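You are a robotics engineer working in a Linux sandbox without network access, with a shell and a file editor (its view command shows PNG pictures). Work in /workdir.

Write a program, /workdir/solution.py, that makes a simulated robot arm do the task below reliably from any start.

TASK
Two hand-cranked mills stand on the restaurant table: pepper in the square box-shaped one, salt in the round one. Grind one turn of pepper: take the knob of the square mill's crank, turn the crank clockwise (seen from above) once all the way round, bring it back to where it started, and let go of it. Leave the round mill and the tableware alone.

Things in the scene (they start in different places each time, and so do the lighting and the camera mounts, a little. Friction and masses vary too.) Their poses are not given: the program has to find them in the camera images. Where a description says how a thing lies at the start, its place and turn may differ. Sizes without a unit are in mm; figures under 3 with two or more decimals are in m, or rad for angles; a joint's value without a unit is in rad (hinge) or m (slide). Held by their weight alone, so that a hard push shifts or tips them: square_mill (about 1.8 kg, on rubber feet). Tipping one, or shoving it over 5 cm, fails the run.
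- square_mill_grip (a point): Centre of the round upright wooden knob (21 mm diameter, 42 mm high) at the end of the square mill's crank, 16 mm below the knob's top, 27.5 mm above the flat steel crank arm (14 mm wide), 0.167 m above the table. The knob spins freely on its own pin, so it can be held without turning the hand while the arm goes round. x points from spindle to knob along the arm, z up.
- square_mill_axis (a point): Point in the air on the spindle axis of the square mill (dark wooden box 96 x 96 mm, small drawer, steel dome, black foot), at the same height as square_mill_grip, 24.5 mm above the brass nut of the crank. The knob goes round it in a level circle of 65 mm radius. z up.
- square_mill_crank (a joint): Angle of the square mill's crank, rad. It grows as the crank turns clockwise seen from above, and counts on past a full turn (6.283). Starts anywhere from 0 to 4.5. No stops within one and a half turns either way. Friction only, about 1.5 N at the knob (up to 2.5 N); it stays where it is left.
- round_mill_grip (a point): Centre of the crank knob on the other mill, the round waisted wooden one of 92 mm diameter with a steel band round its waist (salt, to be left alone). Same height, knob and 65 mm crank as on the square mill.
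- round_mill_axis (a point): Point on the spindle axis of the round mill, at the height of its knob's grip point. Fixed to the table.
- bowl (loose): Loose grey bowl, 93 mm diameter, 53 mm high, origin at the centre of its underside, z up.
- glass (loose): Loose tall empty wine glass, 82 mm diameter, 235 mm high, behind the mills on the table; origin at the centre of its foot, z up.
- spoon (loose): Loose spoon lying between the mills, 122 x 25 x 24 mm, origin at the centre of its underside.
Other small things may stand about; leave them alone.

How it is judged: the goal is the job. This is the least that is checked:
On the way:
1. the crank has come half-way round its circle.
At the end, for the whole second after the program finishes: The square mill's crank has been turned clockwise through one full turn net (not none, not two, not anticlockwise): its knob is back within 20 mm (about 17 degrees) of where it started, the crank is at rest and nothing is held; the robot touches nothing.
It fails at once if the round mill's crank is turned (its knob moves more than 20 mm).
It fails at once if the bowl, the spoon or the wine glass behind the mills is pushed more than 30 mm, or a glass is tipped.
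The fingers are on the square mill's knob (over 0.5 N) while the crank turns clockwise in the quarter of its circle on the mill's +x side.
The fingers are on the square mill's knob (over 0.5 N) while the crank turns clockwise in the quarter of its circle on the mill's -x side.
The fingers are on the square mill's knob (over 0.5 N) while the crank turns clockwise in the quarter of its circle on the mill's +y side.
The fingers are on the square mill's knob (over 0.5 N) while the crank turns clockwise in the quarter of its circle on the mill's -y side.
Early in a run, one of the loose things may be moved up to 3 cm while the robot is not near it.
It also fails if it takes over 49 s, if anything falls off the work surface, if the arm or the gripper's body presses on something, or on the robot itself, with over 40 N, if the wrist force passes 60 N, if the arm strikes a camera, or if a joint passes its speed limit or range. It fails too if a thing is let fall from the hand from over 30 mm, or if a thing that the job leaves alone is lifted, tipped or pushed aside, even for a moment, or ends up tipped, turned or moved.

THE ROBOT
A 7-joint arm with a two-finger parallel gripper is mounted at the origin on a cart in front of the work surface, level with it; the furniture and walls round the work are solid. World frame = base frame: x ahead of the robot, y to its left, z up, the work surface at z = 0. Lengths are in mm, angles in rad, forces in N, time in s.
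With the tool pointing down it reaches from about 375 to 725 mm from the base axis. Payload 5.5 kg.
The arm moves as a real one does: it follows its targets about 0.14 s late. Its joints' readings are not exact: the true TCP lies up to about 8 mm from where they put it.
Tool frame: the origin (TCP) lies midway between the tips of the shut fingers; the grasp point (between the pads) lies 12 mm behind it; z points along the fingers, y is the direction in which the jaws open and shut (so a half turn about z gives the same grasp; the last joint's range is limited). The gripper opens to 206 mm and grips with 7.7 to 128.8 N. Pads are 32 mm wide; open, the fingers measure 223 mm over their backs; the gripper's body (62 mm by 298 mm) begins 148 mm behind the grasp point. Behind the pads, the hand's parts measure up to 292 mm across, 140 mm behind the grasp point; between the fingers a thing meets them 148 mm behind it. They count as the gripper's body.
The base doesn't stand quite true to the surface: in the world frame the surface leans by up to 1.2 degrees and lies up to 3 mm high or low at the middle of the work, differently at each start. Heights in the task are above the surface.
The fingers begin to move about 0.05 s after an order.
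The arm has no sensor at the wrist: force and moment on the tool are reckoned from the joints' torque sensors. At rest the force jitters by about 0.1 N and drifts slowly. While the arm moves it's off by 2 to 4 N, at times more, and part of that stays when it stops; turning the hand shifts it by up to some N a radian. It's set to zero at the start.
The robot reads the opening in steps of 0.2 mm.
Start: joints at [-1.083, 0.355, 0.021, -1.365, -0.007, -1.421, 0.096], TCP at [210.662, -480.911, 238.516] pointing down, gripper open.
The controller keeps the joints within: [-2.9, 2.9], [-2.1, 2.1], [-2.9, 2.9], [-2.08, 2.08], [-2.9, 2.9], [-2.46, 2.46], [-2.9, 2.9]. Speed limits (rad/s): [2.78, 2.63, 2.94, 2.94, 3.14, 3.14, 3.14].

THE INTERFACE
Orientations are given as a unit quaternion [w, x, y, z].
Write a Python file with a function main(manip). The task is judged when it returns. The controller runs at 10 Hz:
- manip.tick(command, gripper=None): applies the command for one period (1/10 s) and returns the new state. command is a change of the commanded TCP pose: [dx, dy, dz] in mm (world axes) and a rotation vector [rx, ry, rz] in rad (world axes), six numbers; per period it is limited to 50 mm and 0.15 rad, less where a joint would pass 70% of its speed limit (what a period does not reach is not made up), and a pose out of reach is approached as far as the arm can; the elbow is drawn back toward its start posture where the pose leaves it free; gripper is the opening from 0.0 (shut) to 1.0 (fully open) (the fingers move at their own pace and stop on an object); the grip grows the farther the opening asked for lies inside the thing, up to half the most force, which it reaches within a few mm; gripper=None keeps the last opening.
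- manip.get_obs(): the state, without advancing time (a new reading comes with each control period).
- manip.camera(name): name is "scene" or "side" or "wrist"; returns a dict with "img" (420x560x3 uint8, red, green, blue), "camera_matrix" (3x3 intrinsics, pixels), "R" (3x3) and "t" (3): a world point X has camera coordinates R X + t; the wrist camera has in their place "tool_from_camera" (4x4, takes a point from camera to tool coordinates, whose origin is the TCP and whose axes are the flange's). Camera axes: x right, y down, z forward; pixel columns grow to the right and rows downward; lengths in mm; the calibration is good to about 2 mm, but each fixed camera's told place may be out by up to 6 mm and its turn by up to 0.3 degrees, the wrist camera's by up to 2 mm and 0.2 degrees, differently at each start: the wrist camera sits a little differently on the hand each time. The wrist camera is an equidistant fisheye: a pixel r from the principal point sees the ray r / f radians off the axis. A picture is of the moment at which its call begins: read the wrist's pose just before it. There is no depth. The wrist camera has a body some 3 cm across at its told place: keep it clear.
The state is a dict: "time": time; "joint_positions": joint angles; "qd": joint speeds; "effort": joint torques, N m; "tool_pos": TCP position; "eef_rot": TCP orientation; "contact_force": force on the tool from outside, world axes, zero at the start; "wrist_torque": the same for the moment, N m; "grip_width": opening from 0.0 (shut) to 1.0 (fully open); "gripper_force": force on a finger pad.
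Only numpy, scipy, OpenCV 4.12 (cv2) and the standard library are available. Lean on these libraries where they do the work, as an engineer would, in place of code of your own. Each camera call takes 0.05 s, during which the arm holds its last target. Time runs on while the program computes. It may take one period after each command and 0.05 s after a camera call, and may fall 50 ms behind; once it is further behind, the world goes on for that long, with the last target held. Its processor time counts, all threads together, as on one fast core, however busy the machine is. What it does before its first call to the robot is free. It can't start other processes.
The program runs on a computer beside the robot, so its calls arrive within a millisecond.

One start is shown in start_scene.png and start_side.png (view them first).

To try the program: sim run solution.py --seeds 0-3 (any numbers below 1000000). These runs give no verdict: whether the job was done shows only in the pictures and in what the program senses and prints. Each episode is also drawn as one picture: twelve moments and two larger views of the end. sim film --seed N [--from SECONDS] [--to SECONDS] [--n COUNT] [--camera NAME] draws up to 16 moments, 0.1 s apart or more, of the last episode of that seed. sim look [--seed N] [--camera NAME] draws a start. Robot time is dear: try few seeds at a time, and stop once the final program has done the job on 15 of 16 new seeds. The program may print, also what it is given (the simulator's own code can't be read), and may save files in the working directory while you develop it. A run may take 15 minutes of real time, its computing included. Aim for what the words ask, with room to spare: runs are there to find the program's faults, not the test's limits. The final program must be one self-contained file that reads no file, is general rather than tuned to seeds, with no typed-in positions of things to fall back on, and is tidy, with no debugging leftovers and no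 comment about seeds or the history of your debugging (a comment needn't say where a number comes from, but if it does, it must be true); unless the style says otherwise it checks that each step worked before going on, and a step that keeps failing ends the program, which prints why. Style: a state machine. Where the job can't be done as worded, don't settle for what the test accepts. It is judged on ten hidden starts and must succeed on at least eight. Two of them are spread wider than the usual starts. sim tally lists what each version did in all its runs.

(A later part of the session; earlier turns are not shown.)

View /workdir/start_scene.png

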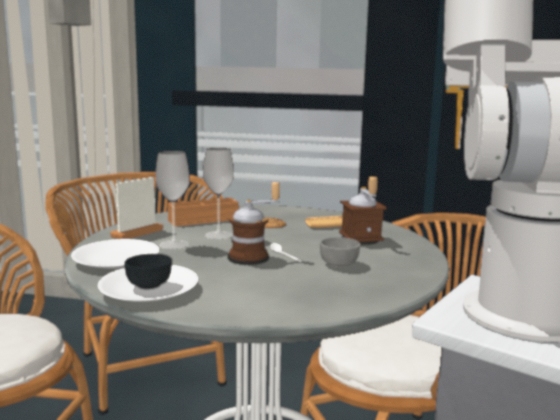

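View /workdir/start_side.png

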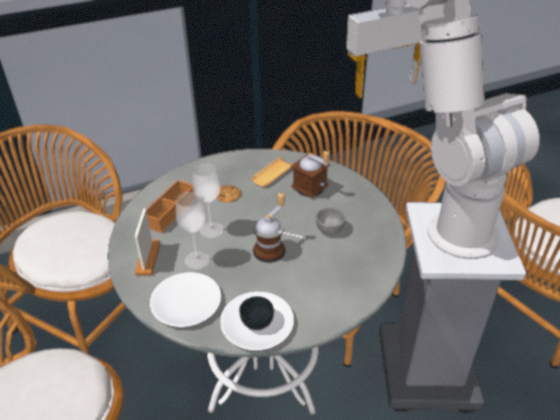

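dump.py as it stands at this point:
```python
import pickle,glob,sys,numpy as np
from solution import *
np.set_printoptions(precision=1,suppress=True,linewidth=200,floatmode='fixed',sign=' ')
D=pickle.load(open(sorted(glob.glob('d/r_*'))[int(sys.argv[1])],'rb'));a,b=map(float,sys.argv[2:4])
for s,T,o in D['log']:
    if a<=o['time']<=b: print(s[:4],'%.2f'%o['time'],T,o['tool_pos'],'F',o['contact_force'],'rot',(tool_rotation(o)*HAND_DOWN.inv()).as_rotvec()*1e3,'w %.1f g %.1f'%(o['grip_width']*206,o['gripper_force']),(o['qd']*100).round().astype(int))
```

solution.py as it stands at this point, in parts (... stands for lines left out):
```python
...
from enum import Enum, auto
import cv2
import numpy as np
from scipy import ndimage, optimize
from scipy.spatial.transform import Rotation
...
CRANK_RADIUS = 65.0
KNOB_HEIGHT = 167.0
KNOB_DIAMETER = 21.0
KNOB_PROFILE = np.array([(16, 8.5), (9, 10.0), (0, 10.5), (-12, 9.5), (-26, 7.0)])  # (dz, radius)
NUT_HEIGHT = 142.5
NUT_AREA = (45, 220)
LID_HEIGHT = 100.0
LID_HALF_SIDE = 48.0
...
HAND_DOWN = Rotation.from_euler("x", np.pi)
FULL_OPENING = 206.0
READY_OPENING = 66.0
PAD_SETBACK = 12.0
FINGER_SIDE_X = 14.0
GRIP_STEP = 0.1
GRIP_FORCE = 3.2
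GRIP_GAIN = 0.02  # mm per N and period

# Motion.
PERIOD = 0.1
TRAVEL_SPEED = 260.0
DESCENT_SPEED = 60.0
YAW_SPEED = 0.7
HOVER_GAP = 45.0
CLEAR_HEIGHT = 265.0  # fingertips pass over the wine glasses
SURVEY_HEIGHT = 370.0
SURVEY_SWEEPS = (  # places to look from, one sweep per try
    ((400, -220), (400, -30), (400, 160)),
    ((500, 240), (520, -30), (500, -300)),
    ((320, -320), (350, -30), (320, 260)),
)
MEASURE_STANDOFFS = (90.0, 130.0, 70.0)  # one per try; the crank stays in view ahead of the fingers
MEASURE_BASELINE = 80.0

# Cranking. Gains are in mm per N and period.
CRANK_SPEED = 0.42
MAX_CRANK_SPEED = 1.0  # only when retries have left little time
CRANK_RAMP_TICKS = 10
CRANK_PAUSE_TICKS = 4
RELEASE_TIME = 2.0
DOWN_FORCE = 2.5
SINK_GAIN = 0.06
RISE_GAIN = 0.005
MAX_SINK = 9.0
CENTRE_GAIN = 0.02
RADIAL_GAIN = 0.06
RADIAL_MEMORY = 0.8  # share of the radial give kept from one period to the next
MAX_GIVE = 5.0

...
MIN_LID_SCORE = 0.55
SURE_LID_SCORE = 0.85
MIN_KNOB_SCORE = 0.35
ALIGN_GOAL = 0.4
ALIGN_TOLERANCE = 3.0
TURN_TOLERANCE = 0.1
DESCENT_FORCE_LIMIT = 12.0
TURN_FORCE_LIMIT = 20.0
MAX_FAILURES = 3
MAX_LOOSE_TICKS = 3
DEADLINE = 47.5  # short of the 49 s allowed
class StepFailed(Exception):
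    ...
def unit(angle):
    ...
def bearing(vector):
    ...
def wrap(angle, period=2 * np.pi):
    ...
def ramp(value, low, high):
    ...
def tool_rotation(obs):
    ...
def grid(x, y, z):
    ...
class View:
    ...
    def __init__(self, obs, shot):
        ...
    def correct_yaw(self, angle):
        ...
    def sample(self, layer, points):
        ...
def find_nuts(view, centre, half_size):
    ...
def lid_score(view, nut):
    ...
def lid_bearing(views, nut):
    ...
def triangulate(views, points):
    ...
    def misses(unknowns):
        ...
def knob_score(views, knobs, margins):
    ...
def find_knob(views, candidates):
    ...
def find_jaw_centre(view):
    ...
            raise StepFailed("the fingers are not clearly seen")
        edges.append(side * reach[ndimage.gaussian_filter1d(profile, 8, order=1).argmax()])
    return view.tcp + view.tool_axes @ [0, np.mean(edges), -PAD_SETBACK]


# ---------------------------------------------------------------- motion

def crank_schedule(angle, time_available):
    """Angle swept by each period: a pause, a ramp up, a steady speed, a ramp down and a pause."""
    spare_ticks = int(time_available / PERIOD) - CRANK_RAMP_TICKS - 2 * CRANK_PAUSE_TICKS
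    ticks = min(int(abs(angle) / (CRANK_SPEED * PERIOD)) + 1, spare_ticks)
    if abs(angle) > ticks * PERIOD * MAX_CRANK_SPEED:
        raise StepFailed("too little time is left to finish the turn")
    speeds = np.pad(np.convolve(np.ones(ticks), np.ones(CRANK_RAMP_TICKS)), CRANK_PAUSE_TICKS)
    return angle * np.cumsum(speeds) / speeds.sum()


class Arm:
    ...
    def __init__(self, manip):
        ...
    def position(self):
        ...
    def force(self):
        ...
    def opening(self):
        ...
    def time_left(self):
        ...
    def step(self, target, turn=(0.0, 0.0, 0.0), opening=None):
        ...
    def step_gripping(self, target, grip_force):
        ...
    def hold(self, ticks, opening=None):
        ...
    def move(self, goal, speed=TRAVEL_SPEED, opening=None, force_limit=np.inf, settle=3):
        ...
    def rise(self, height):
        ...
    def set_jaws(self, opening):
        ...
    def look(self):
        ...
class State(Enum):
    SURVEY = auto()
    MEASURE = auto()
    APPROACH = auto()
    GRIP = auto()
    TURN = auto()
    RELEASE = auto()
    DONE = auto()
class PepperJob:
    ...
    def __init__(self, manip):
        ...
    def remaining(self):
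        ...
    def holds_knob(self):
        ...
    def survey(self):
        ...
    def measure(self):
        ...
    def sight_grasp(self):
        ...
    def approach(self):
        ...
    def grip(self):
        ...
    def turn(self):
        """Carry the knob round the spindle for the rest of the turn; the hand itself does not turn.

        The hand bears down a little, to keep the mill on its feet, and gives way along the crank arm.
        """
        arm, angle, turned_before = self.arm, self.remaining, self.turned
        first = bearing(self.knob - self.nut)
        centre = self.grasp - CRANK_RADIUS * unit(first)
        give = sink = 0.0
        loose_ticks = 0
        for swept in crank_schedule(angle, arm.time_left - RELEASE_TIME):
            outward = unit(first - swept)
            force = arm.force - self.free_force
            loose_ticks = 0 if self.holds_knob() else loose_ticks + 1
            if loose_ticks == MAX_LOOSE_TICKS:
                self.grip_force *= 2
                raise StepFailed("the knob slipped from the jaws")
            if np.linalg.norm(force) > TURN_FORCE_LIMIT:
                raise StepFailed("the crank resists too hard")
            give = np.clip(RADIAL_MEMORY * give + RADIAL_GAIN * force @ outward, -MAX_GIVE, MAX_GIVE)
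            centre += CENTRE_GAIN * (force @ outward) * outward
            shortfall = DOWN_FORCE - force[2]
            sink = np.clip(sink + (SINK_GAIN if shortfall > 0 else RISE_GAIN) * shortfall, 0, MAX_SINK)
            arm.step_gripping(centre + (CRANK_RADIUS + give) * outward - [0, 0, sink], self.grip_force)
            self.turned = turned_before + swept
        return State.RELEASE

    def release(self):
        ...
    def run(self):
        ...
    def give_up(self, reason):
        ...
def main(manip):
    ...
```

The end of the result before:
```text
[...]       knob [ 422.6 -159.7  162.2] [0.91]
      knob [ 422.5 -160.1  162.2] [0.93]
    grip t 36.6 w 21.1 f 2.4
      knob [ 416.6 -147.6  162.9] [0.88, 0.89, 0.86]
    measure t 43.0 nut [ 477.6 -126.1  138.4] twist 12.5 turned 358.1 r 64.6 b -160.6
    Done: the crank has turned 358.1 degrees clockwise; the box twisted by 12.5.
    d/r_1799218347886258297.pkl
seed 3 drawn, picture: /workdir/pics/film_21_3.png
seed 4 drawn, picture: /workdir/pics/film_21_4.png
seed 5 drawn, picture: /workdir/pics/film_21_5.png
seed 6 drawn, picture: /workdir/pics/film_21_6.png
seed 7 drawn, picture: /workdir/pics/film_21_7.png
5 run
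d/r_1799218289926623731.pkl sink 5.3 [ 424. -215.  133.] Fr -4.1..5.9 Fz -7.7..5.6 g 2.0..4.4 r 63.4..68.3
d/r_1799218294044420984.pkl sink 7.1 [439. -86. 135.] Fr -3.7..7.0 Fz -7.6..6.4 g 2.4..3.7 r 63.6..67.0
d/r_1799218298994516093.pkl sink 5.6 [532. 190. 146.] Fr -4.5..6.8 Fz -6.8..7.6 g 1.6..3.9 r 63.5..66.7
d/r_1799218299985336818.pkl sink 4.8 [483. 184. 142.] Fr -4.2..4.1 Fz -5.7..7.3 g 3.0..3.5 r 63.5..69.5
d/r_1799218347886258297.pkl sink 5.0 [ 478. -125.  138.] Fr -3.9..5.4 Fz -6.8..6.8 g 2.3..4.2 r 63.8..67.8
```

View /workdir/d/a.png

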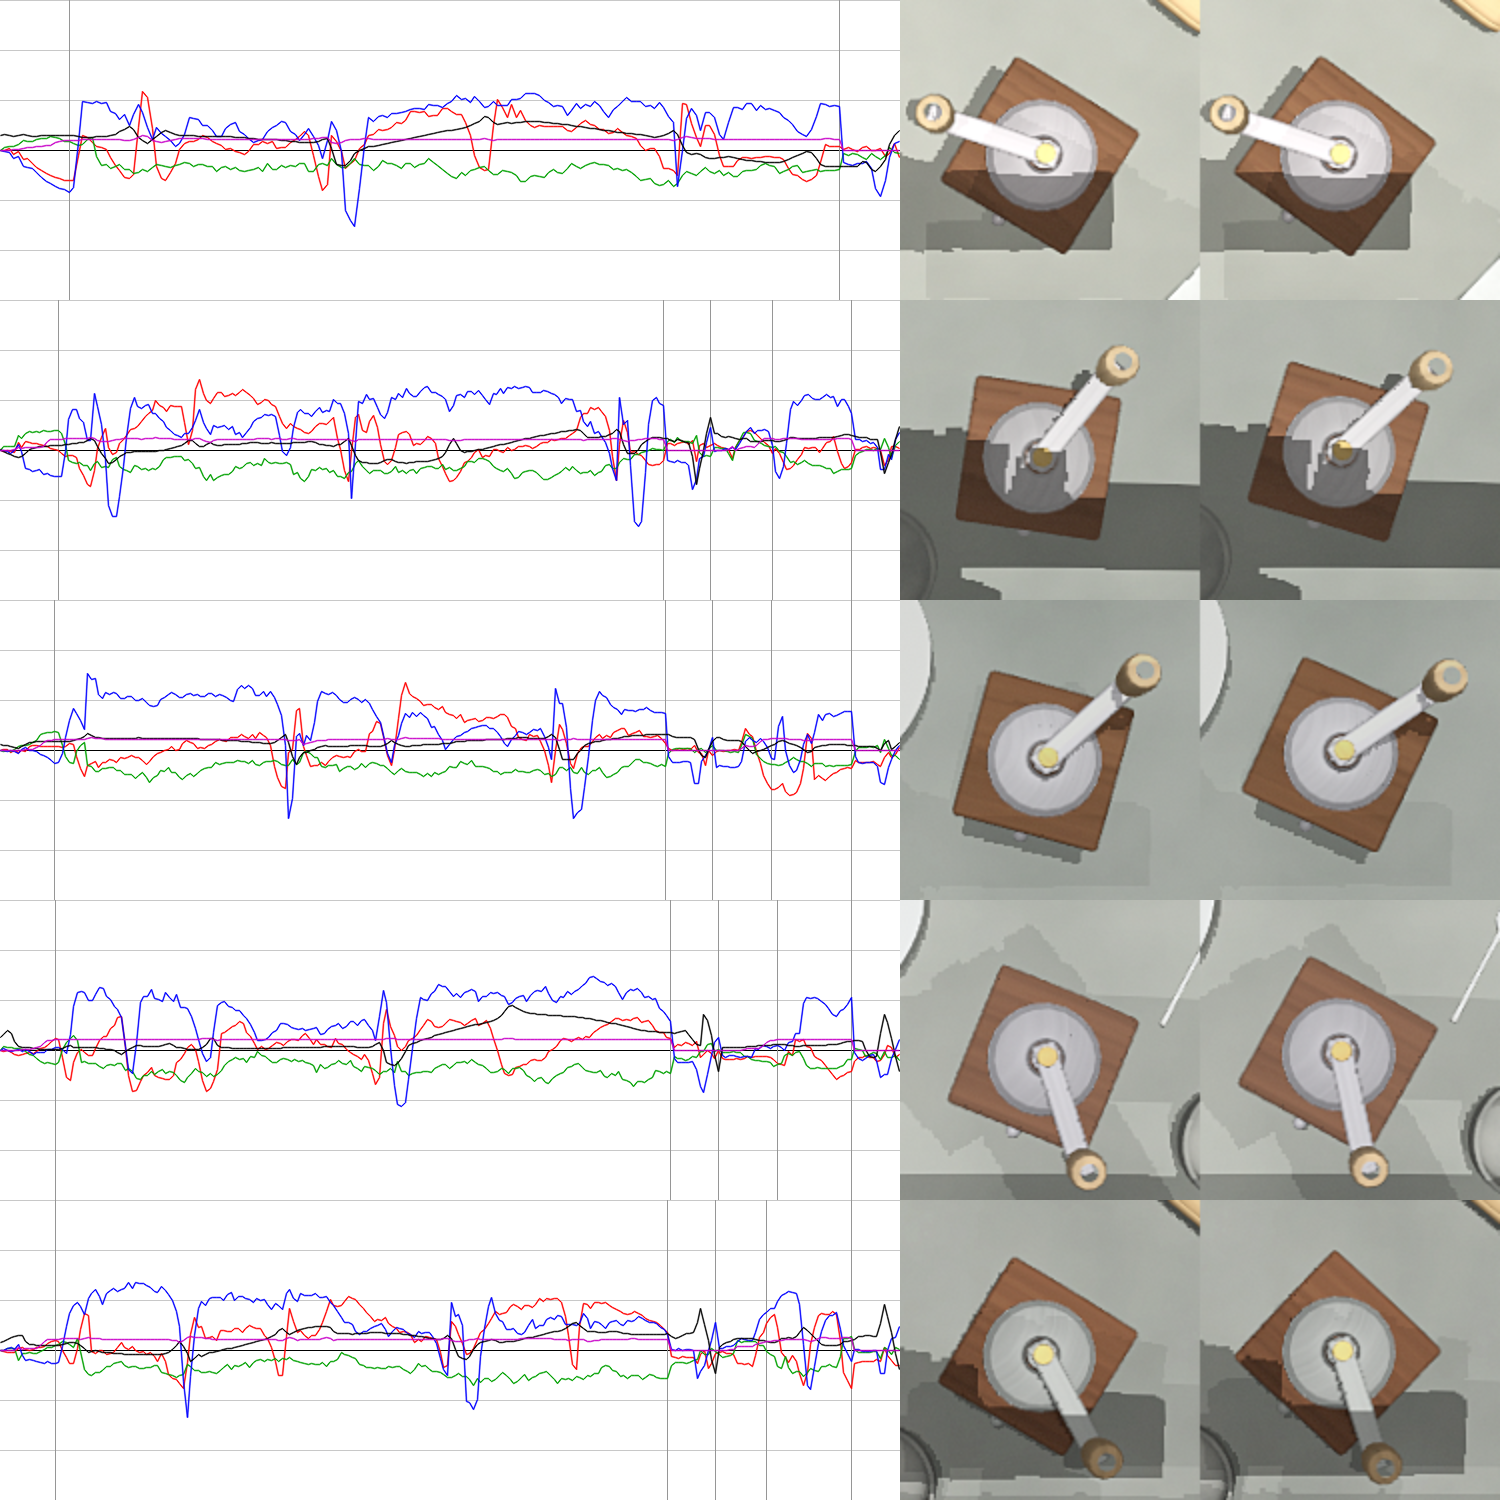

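```bash
cd /workdir; cat > ph.py <<'E'
import pickle,glob,sys
from solution import *
n=int(sys.argv[1]);im=np.full((1250,1440,3),255,'u1');rng=np.random.default_rng(0)
for k in range(5):
    for d in(-100,-50,0,50,100): cv2.line(im,(0,125+250*k+d),(1440,125+250*k+d),(220,220,220) if d else (0,0,0))
for x in range(0,360,10): cv2.line(im,(x*4,0),(x*4,1250),(225,225,225) if x%90 else (0,0,0))
for f in sorted(glob.glob('d/r_*'))[-n:]:
    D=pickle.load(open(f,'rb'));te=[e for e in D['ev'] if e[0]=='turn'][0][1];L=[l for l in D['log'] if l[0]=='turn' and l[2]['time']<=te][6:]
    F0=[l for l in D['log'] if l[0]=='grip'][0][2]['contact_force'];nut=D['ev'][1][2]
    F=np.array([l[2]['contact_force'] for l in L])-F0;P=np.array([l[2]['tool_pos'] for l in L]);T=np.array([l[1] for l in L])
    c=np.linalg.lstsq(np.c_[2*T[:,:2],np.ones(len(T))],(T[:,:2]**2).sum(1),rcond=None)[0][:2]
    ph=np.degrees(bearing(c)-bearing((T[:,:2]-c).T)+np.pi/2)%360
    u=P[:,:2]-c;r=np.linalg.norm(u,axis=1);u/=r[:,None];col=tuple(int(x) for x in rng.integers(0,220,3))
    for k,v in enumerate([(P-T)[:,2]*50,F[:,2]*10,(r-np.linalg.norm(T[:,:2]-c,axis=1))*50,(F[:,:2]*u).sum(1)*10,np.gradient(P[:,2])*250]):
        for i in range(len(T)-1):
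            if abs(ph[i+1]-ph[i])<20: cv2.line(im,(int(ph[i]*4),int(125+250*k-v[i])),(int(ph[i+1]*4),int(125+250*k-v[i+1])),col,1,16)
for k,t in enumerate(['z err 1mm/div (far extreme at 1st black line, near at 3rd)','Fz 5N','r err 1mm','Fr 5N','dz .2mm/tick']): cv2.putText(im,t,(5,20+250*k),0,.6,(0,0,0))
cv2.imwrite('d/b.png',im)
E
python3 ph.py 8
```

View /workdir/d/b.png

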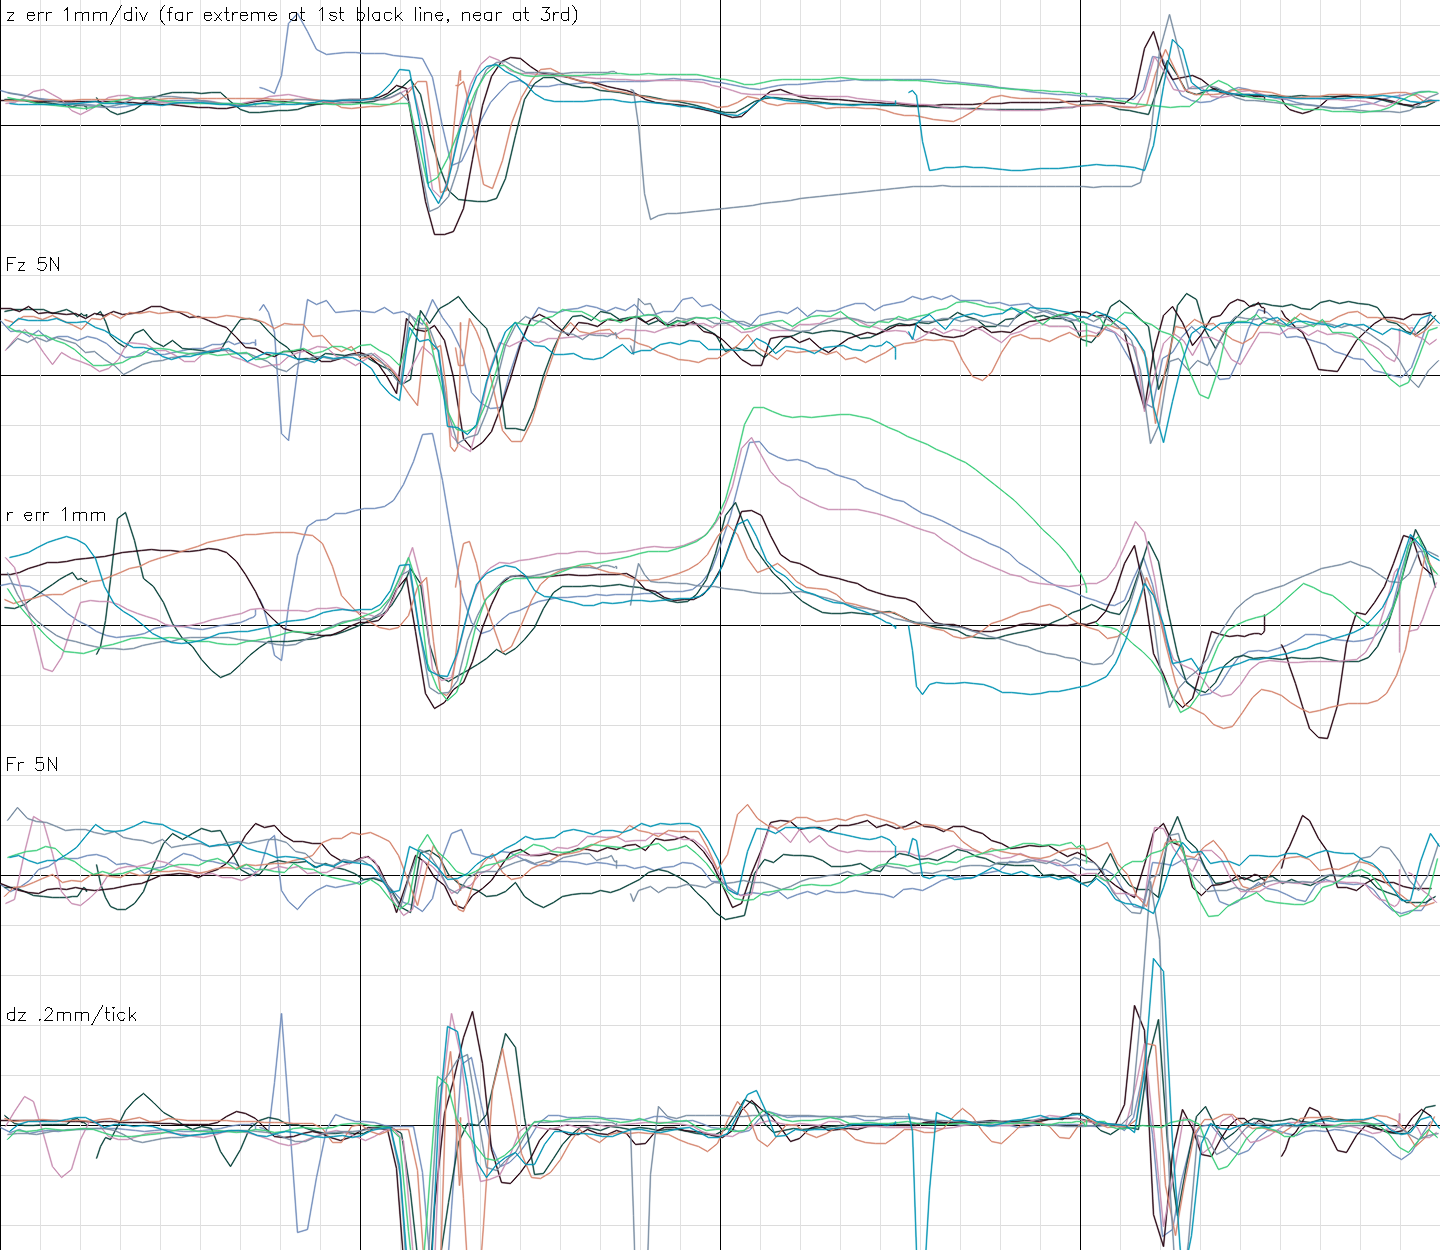

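```bash
cd /workdir; cp solution.py v3.py; python3 - <<'E'
s=open('solution.py').read()
def rep(a,b):
    global s
    assert s.count(a)==1,a
    s=s.replace(a,b)
a=s.index('def crank_schedule');b=s.index('class Arm')
s=s[:a]+'''def roughness(phase):
    """1 in the rough stretches of the circle, fading to 0 outside them.

    The phase runs clockwise from the point of the circle farthest from the robot's base.
    """
    return sum(1 - ramp(abs(wrap(phase - middle)), half_width, half_width + ROUGH_FADE)
               for middle, half_width in ROUGH_STRETCHES)


def crank_schedule(first_phase, angle, time_available):
    """Angle swept by each period: eased in and out, and slow through the rough stretches."""
    swept, step = np.linspace(0, angle, 361, retstep=True)
    speeds = np.interp(roughness(first_phase + swept), [0, 1], [CRANK_SPEED, ROUGH_SPEED])
    times = np.cumsum(abs(step) / speeds)
    spare_ticks = int(time_available / PERIOD) - 2 * CRANK_PAUSE_TICKS
    ticks = min(int(times[-1] / PERIOD) + 2, spare_ticks)
    if ticks < 2 or times[-1] > ticks * PERIOD * MAX_HURRY:
        raise StepFailed("too little time is left to finish the turn")
    schedule = np.interp(np.linspace(0, times[-1], ticks), times, swept)
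    return ndimage.uniform_filter1d(np.pad(schedule, CRANK_PAUSE_TICKS, mode="edge"), CRANK_RAMP_TICKS)


'''+s[b:]
rep('''CRANK_SPEED = 0.42
MAX_CRANK_SPEED = 1.0  # only when retries have left little time
CRANK_RAMP_TICKS = 10
CRANK_PAUSE_TICKS = 4
''','''CRANK_SPEED = 0.48
MAX_HURRY = 2.5  # speed-up allowed when retries have left little time
CRANK_RAMP_TICKS = 7
CRANK_PAUSE_TICKS = 6
''')
rep("# Checks.\n","""# Just past the far and near points of the circle the shoulder and elbow reverse and stick,
# so the hand bobs. There it goes slower and grips less, so as not to drag the mill round.
ROUGH_STRETCHES = np.radians([(22, 14), (195, 8)])  # (middle, half width)
ROUGH_FADE = np.radians(8)
ROUGH_SPEED = 0.17
ROUGH_GRIP_RELIEF = 0.45

# Checks.
""")
rep('''        for swept in crank_schedule(angle,''','''        first_phase = bearing(centre) - first
        for swept in crank_schedule(first_phase, angle,''')
rep('''            give = np.clip(RADIAL_MEMORY * give + RADIAL_GAIN * force @ outward, -MAX_GIVE, MAX_GIVE)
            centre += CENTRE_GAIN * (force @ outward) * outward
''','''            push = force @ outward - INWARD_FORCE
            give = np.clip(RADIAL_MEMORY * give + RADIAL_GAIN * push, -MAX_GIVE, MAX_GIVE)
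            centre += CENTRE_GAIN * push * outward
''')
rep("            arm.step_gripping(centre + (CRANK_RADIUS + give) * outward - [0, 0, sink], self.grip_force)","""            grip_force = self.grip_force * (1 - ROUGH_GRIP_RELIEF * roughness(first_phase + swept))
            arm.step_gripping(centre + (CRANK_RADIUS + give) * outward - [0, 0, sink], grip_force)""")
rep("DOWN_FORCE = 2.5\n","DOWN_FORCE = 2.5\nINWARD_FORCE = 1.5  # offsets the tipping moment of bearing down on the knob\n")
rep("GRIP_GAIN = 0.02","GRIP_GAIN = 0.03")
open('solution.py','w').write(s)
E
cat solution.py tail.txt > dev.py; sim run dev.py --seeds 3,6,7 | grep -v knob; python3 plot.py 3
```

View /workdir/d/a.png

```text
seed 3: ran (35.55 s)
  peaks (forces smoothed over 0.04 s; joint_speed as a share of its limit): {'wrist_N': 7.79, 'joint_speed': 0.33}
  printed:
      0.98
    measure t 6.8 nut [439.1 -86.3 135.3] twist 0.0 turned 0.0 r 64.7 b -37.0
    grip t 11.7 w 20.8 f 3.3
    measure t 34.2 nut [439.2 -86.2 134.6] twist 0.0 turned 361.0 r 64.7 b -38.0
    Done: the crank has turned 361.0 degrees clockwise; the box twisted by 0.0.
    d/r_1799218595160294547.pkl
seed 6: ran (44.4 s)
  peaks (forces smoothed over 0.04 s; joint_speed as a share of its limit): {'wrist_N': 14.72, 'joint_speed': 0.29}
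  printed:
      0.00  0.86  0.00
    measure t 8.4 nut [532.3 190.1 146. ] twist 0.0 turned 0.0 r 64.6 b -45.5
    grip t 13.2 w 21.0 f 3.1
    measure t 20.1 nut [528.2 187.5 145.1] twist 7.5 turned 23.6 r 64.6 b -76.6
    grip t 24.6 w 21.1 f 3.8
    Stopped after 360 degrees: no time left for MEASURE
    d/r_1799218605181223453.pkl
seed 7: ran (34.75 s)
  peaks (forces smoothed over 0.04 s; joint_speed as a share of its limit): {'wrist_N': 7.62, 'joint_speed': 0.29}
  printed:
      0.99
    measure t 6.8 nut [ 477.6 -125.   138.2] twist 0.0 turned 0.0 r 65.1 b -150.0
    grip t 11.3 w 21.0 f 3.2
    measure t 33.4 nut [ 477.6 -125.7  137.1] twist 1.5 turned 358.8 r 65.2 b -150.3
    Done: the crank has turned 358.8 degrees clockwise; the box twisted by 1.5.
    d/r_1799218597911582176.pkl
seed 3 drawn, picture: /workdir/pics/film_24_3.png
seed 6 drawn, picture: /workdir/pics/film_24_6.png
seed 7 drawn, picture: /workdir/pics/film_24_7.png
3 run
d/r_1799218595160294547.pkl sink 7.4 [439. -86. 135.] Fr -3.2..6.9 Fz -5.0..6.5 g 1.3..3.7 r 63.7..67.5
d/r_1799218597911582176.pkl sink 6.8 [ 478. -125.  138.] Fr -3.7..5.6 Fz -2.8..6.8 g 1.4..3.9 r 63.3..66.5
d/r_1799218605181223453.pkl sink 7.2 [532. 190. 146.] Fr -2.6..8.7 Fz -8.3..14.3 g 0.0..6.7 r 62.4..68.2
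```

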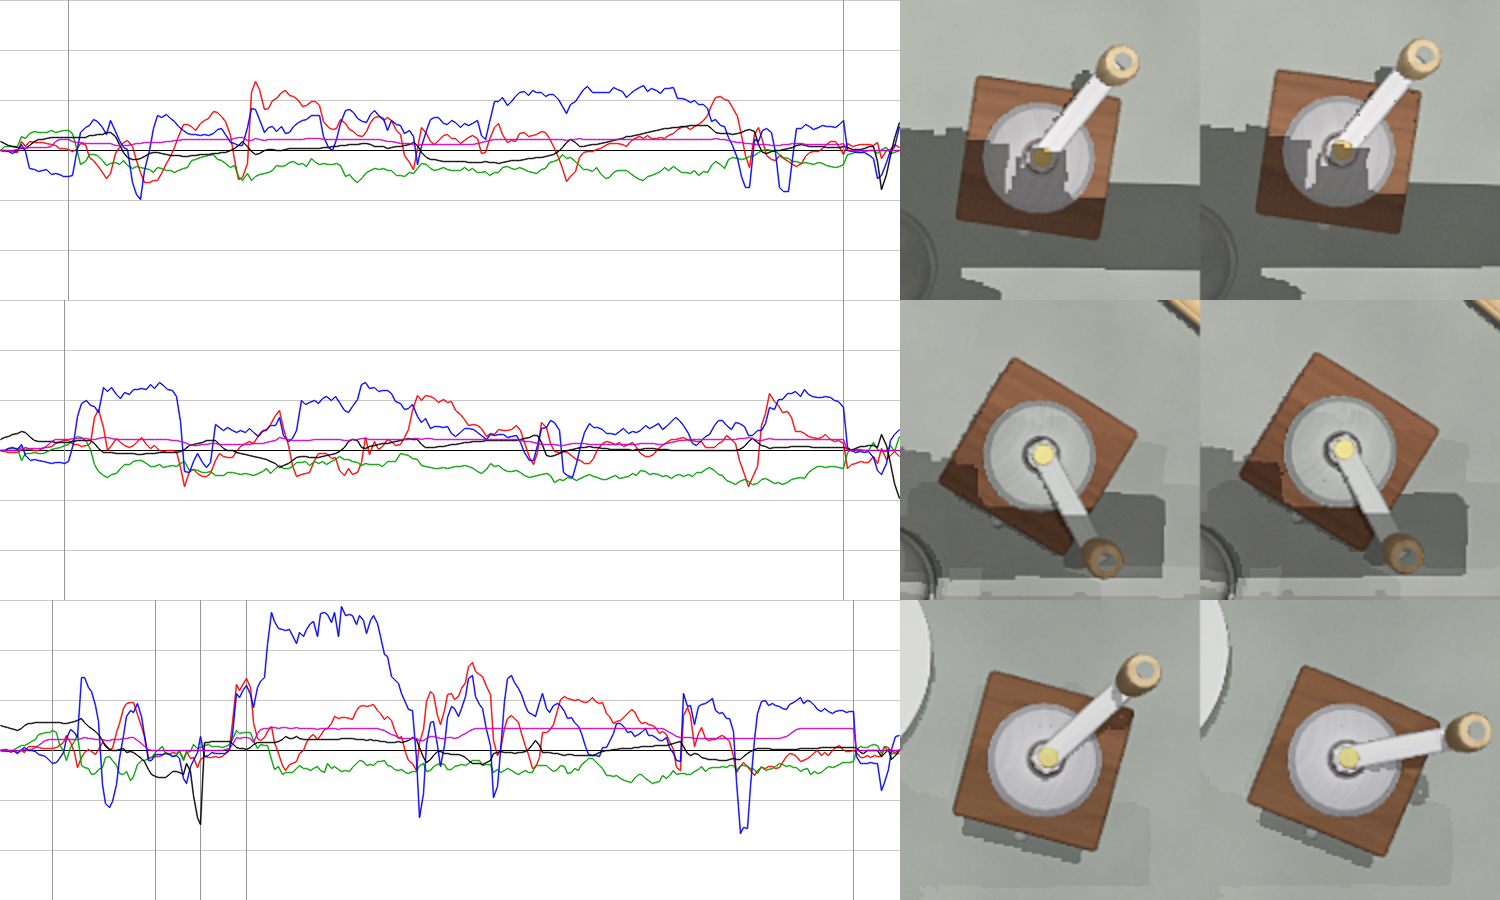

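```bash
cd /workdir; python3 dump.py -1 11.4 15.8;  python3 dump.py -1 23.2 25
```

```text
appr 11.40 [ 577.6  142.5  158.5] [ 577.5  142.0  159.2] F [-4.4 -1.2  0.5] rot [-0.3 -0.3 -0.0] w 66.0 g 0.0 [ 1  1 -2 -1  1  2 -1]
appr 11.50 [ 577.6  142.5  158.5] [ 577.7  142.1  159.0] F [-4.2 -1.1  0.6] rot [-0.1 -0.9 -0.0] w 66.0 g 0.0 [ 1  0 -1  0  1  0 -1]
appr 11.60 [ 577.6  142.5  158.5] [ 577.6  142.1  159.0] F [-4.3 -1.1  0.7] rot [-0.0 -1.0  0.0] w 66.0 g 0.0 [ 1  0 -1  0  1  0 -1]
grip 11.75 [ 577.6  142.5  158.5] [ 577.4  142.0  158.8] F [-4.2 -1.2  0.9] rot [-0.2 -0.6 -0.0] w 60.4 g 0.0 [ 1  0 -1  0  1  0  0]
grip 11.85 [ 577.6  142.5  158.5] [ 577.3  141.9  158.6] F [-4.1 -1.2  0.9] rot [-0.3 -0.2  0.0] w 38.2 g 0.0 [ 1  0 -1  0  1  0 -1]
grip 11.95 [ 577.6  142.5  158.5] [ 577.1  141.9  158.5] F [-4.2 -1.2  0.7] rot [-0.4  0.2  0.0] w 24.5 g 0.0 [ 1  0 -1  0  1  0  0]
grip 12.05 [ 577.6  142.5  158.5] [ 576.9  141.8  158.3] F [-4.3 -1.0  0.9] rot [-0.5  0.5  0.0] w 22.7 g 0.0 [ 1  0 -1  0  1  0  0]
grip 12.15 [ 577.6  142.5  158.5] [ 576.7  141.7  158.2] F [-4.3 -1.2  0.7] rot [-0.6  0.8  0.0] w 22.5 g 0.0 [ 1  0 -1  0  1  0  0]
grip 12.25 [ 577.6  142.5  158.5] [ 576.6  141.7  158.1] F [-4.6 -1.3  0.6] rot [-0.7  1.0  0.1] w 21.9 g 0.0 [ 1  0 -1  0  0  0  0]
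grip 12.35 [ 577.6  142.5  158.5] [ 576.9  141.8  158.3] F [-4.5 -1.5  0.9] rot [-0.5  0.5  0.1] w 21.6 g 0.0 [ 1  0 -1  1  0  0  0]
grip 12.45 [ 577.6  142.5  158.5] [ 577.4  142.0  158.6] F [-4.6 -1.4  1.1] rot [-0.2 -0.5  0.0] w 21.4 g 0.0 [ 1  0 -1  1  0  0  0]
grip 12.55 [ 577.6  142.5  158.5] [ 577.7  142.0  158.8] F [-4.3 -1.9  0.8] rot [-0.1 -1.0 -0.1] w 21.3 g 0.2 [ 1  0 -1  1  0  0  0]
grip 12.65 [ 577.6  142.5  158.5] [ 577.8  142.0  158.8] F [-4.5 -2.1  0.9] rot [-0.1 -1.0 -0.1] w 21.3 g 0.3 [ 0  0 -1  0  0  0  0]
grip 12.75 [ 577.6  142.5  158.5] [ 577.8  142.0  158.8] F [-4.6 -2.2  0.7] rot [-0.1 -1.1 -0.1] w 21.1 g 0.6 [ 0  0 -1  0  0  0  0]
grip 12.85 [ 577.6  142.5  158.5] [ 577.8  142.0  158.8] F [-5.0 -2.6  0.4] rot [-0.0 -1.1 -0.1] w 21.1 g 1.3 [ 0  0 -1  0  0  0  0]
grip 12.95 [ 577.6  142.5  158.5] [ 577.8  142.0  158.8] F [-5.2 -2.6  0.3] rot [-0.0 -1.2 -0.1] w 21.0 g 2.4 [ 0  0 -1  0  0  0  0]
grip 13.05 [ 577.6  142.5  158.5] [ 577.8  142.0  158.8] F [-5.2 -2.7  0.2] rot [ 0.0 -1.2 -0.1] w 21.0 g 2.9 [ 0  0 -1  0  0  0  0]
grip 13.15 [ 577.6  142.5  158.5] [ 577.9  142.1  158.8] F [-5.2 -2.7 -0.2] rot [ 0.1 -1.3 -0.1] w 21.0 g 3.1 [ 0  0 -1  0  0  0  0]
grip 13.25 [ 577.6  142.5  158.5] [ 577.9  142.1  158.8] F [-5.3 -2.8 -0.4] rot [ 0.1 -1.3 -0.1] w 21.0 g 3.1 [ 0  0 -1  0  0  0  0]
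turn 13.35 [ 577.6  142.2  158.3] [ 577.9  142.1  158.8] F [-5.2 -2.7 -0.4] rot [ 0.1 -1.3 -0.0] w 21.0 g 3.2 [ 0  0 -1  0  0  0  0]
turn 13.45 [ 577.5  142.2  158.1] [ 577.8  142.0  158.8] F [-4.3 -2.0 -0.0] rot [ 0.2 -1.2  0.0] w 21.0 g 3.2 [ 0  0 -1  0  1  0  0]
turn 13.55 [ 577.5  142.3  157.9] [ 577.8  142.0  158.8] F [-3.5 -1.6  0.6] rot [ 0.2 -1.2  0.0] w 21.0 g 3.2 [ 0  0 -1  0  0  0  0]
turn 13.65 [ 577.5  142.3  157.7] [ 577.7  142.0  158.7] F [-2.4 -1.5  2.0] rot [ 0.0 -1.1  0.1] w 21.0 g 3.2 [ 0  0 -1  0  0  0  0]
turn 13.75 [ 577.3  142.1  157.7] [ 577.9  142.0  158.7] F [-3.7 -1.9  2.9] rot [ 0.1 -1.4  0.1] w 21.0 g 3.2 [ 0  0 -1  0  0  0  0]
turn 13.85 [ 576.7  141.6  157.6] [ 577.9  142.0  158.7] F [-4.9 -1.7  2.6] rot [ 0.4 -1.7  0.0] w 21.0 g 3.2 [ 0  0 -1  0  1  1 -1]
turn 13.95 [ 575.8  140.8  157.6] [ 578.1  141.9  158.7] F [-6.5 -1.3  2.1] rot [ 0.9 -2.2 -0.0] w 21.0 g 3.2 [ 0  0 -1  0  1  1 -1]
turn 14.05 [ 574.5  139.9  157.5] [ 578.0  141.5  158.0] F [-3.7  0.5  8.1] rot [ 1.0 -2.5  0.1] w 21.0 g 3.5 [ 0  0 -2 -4  1  4 -1]
turn 14.15 [ 572.9  138.7  157.6] [ 576.7  140.7  156.4] F [-3.2  0.2  8.1] rot [ 0.5 -0.6  0.2] w 21.0 g 3.6 [ 0  0 -2 -6  1  2 -2]
turn 14.25 [ 570.9  137.2  157.6] [ 574.8  139.3  155.4] F [-2.9 -0.0  7.1] rot [-0.3  1.0  0.2] w 21.0 g 3.6 [ 0 -3 -2 -7  1  3 -2]
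turn 14.35 [ 568.5  135.5  157.6] [ 572.9  137.8  155.4] F [-2.5  0.5  6.7] rot [-0.4  1.0  0.1] w 21.0 g 3.4 [ 0 -5 -3 -8  2  3 -2]
turn 14.45 [ 565.8  133.9  157.6] [ 570.7  136.1  155.5] F [-2.7  0.6  5.3] rot [-0.3  0.9 -0.0] w 21.0 g 3.3 [ 0 -5 -3 -9  2  4 -3]
turn 14.55 [ 563.1  132.4  157.6] [ 567.9  134.3  155.6] F [-2.6 -0.1  3.8] rot [-0.4  1.1 -0.3] w 21.0 g 3.2 [  0  -7  -3 -11   2   4  -3]
turn 14.65 [ 560.4  131.0  157.6] [ 564.4  132.4  156.1] F [-2.4 -0.9 -2.6] rot [-0.7  1.3 -0.2] w 21.0 g 3.0 [  1  -8  -3 -12   2   4  -2]
turn 14.75 [ 557.6  129.6  157.3] [ 560.8  130.9  156.5] F [-3.2 -1.3 -4.4] rot [-0.6  1.5 -0.1] w 21.0 g 2.9 [  1  -7  -3 -11   2   4  -2]
turn 14.85 [ 554.8  128.5  156.8] [ 557.9  129.6  156.9] F [-3.6 -1.0 -4.9] rot [-0.4  0.9 -0.0] w 21.0 g 3.0 [  1  -6  -3 -10   2   5  -2]
turn 14.95 [ 551.8  127.5  156.3] [ 555.4  128.4  157.0] F [-3.2 -1.0 -4.3] rot [-0.2 -0.1 -0.0] w 21.0 g 3.1 [  1  -6  -3 -10   1   5  -2]
turn 15.05 [ 548.9  126.6  155.9] [ 552.9  127.2  156.8] F [-2.1 -2.2 -2.6] rot [-0.3 -1.1 -0.1] w 21.0 g 3.2 [  2  -6  -3 -10   1   5  -1]
turn 15.15 [ 545.9  125.8  155.6] [ 550.3  126.1  156.7] F [-1.0 -2.9  0.0] rot [-0.5 -1.9 -0.3] w 21.0 g 3.3 [  2  -6  -3 -10   1   5  -1]
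turn 15.25 [ 542.9  125.0  155.4] [ 547.5  125.0  156.5] F [-0.6 -4.4  2.3] rot [-0.7 -2.3 -0.4] w 21.0 g 3.4 [  2  -6  -3 -10   2   4  -1]
turn 15.35 [ 539.8  124.3  155.3] [ 544.1  124.3  156.2] F [-0.9 -5.1  4.2] rot [-0.5 -1.4 -0.6] w 21.0 g 3.4 [  2  -6  -3 -10   1   5  -1]
turn 15.45 [ 536.8  123.8  155.3] [ 541.4  123.6  156.1] F [-0.2 -5.2  4.8] rot [-0.7 -2.1 -0.4] w 21.0 g 3.6 [ 2 -6 -3 -9  2  4 -1]
turn 15.55 [ 533.6  123.5  155.3] [ 538.3  123.0  156.2] F [-0.7 -5.4  4.6] rot [-0.7 -2.2 -0.5] w 21.0 g 3.7 [ 3 -6 -3 -9  2  4  0]
turn 15.65 [ 530.5  123.3  155.3] [ 534.8  122.8  156.1] F [-2.3 -4.6  5.5] rot [-0.3 -1.2 -0.5] w 21.0 g 2.8 [  3  -6  -3 -10   2   4   0]
turn 15.75 [ 527.4  123.3  155.3] [ 531.6  122.8  155.9] F [-3.0 -3.6  4.2] rot [-0.2 -1.2 -0.0] w 21.0 g 1.9 [ 4 -6 -3 -9  2  3  0]
appr 23.25 [ 543.2  123.3  157.6] [ 543.5  123.1  158.1] F [-4.7 -0.5  0.4] rot [ 0.1 -1.2  0.0] w 66.0 g 0.0 [ 0  0  0  0  0  0  0]
grip 23.40 [ 543.2  123.3  157.6] [ 543.5  123.1  158.1] F [-4.8 -0.8  0.2] rot [ 0.1 -1.3  0.0] w 60.4 g 0.0 [ 0  0  0  0  0  0  0]
grip 23.50 [ 543.2  123.3  157.6] [ 543.5  123.1  158.1] F [-4.9 -0.6  0.4] rot [ 0.1 -1.3  0.0] w 38.2 g 0.0 [ 0  0  0  0  0  0  0]
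grip 23.60 [ 543.2  123.3  157.6] [ 543.3  123.0  157.9] F [-4.7 -0.6  0.6] rot [-0.0 -0.9  0.0] w 24.5 g 0.0 [ 0  0  0 -1  0  0  0]
grip 23.70 [ 543.2  123.3  157.6] [ 543.0  122.9  157.8] F [-4.6 -0.7  0.5] rot [-0.1 -0.5  0.0] w 22.7 g 0.0 [ 0  0  0  0  0  0  0]
grip 23.80 [ 543.2  123.3  157.6] [ 543.0  122.9  157.8] F [-4.7 -0.6  0.6] rot [-0.2 -0.5  0.0] w 22.5 g 0.0 [ 0  0  0  0  0  0  0]
grip 23.90 [ 543.2  123.3  157.6] [ 543.0  122.9  157.8] F [-4.6 -0.7  0.5] rot [-0.2 -0.5  0.0] w 21.9 g 0.0 [ 0  0  0  0  0  0  0]
grip 24.00 [ 543.2  123.3  157.6] [ 543.0  122.9  157.8] F [-4.7 -1.0  0.5] rot [-0.2 -0.5  0.0] w 21.6 g 0.2 [ 0  0  0  0  0  0  0]
grip 24.10 [ 543.2  123.3  157.6] [ 543.0  122.9  157.8] F [-4.6 -1.5  0.8] rot [-0.2 -0.5  0.0] w 21.4 g 0.4 [ 0  0  0  0  0  0  0]
grip 24.20 [ 543.2  123.3  157.6] [ 543.0  123.1  157.8] F [-4.5 -4.2  2.4] rot [-0.1 -0.4  0.0] w 21.4 g 1.8 [ 0  0  1  0  0  0  1]
grip 24.30 [ 543.2  123.3  157.6] [ 543.0  123.5  157.7] F [-4.4 -8.1  6.5] rot [ 0.2 -0.4  0.4] w 21.3 g 3.7 [ 0  0  0  0  0  0  0]
grip 24.40 [ 543.2  123.3  157.6] [ 543.0  123.6  157.7] F [-4.3 -7.4  6.2] rot [ 0.3 -0.3  0.4] w 21.3 g 3.3 [ 0  0  0  0  0  0  0]
grip 24.50 [ 543.2  123.3  157.6] [ 543.0  123.6  157.7] F [-4.3 -8.1  6.9] rot [ 0.3 -0.3  0.4] w 21.1 g 3.6 [ 0  0  0  0  0  0  0]
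grip 24.60 [ 543.2  123.3  157.6] [ 543.0  123.7  157.7] F [-4.1 -8.6  7.3] rot [ 0.3 -0.3  0.4] w 21.1 g 3.8 [ 0  0  0  0  0  0  0]
turn 24.70 [ 543.3  122.4  157.6] [ 543.0  123.5  157.7] F [-4.3 -7.7  6.5] rot [ 0.4 -0.3  0.1] w 21.0 g 3.4 [-1  0  0  0  0  0  0]
turn 24.80 [ 543.4  122.0  157.6] [ 543.0  123.2  157.6] F [-4.4 -4.1  5.1] rot [ 0.6 -0.1 -0.6] w 20.8 g 2.3 [-1  0  0  0  0  0  0]
turn 24.90 [ 543.4  122.0  157.6] [ 543.0  123.0  157.5] F [-4.1 -2.4  7.1] rot [ 0.8  0.1 -1.0] w 20.8 g 4.9 [-1  0  1  0  0  0  0]
turn 25.00 [ 543.4  122.1  157.6] [ 543.1  123.0  157.5] F [-4.5 -2.3  7.7] rot [ 1.0  0.2 -1.1] w 20.8 g 6.2 [ 0  0  0  0  0  0  0]
```

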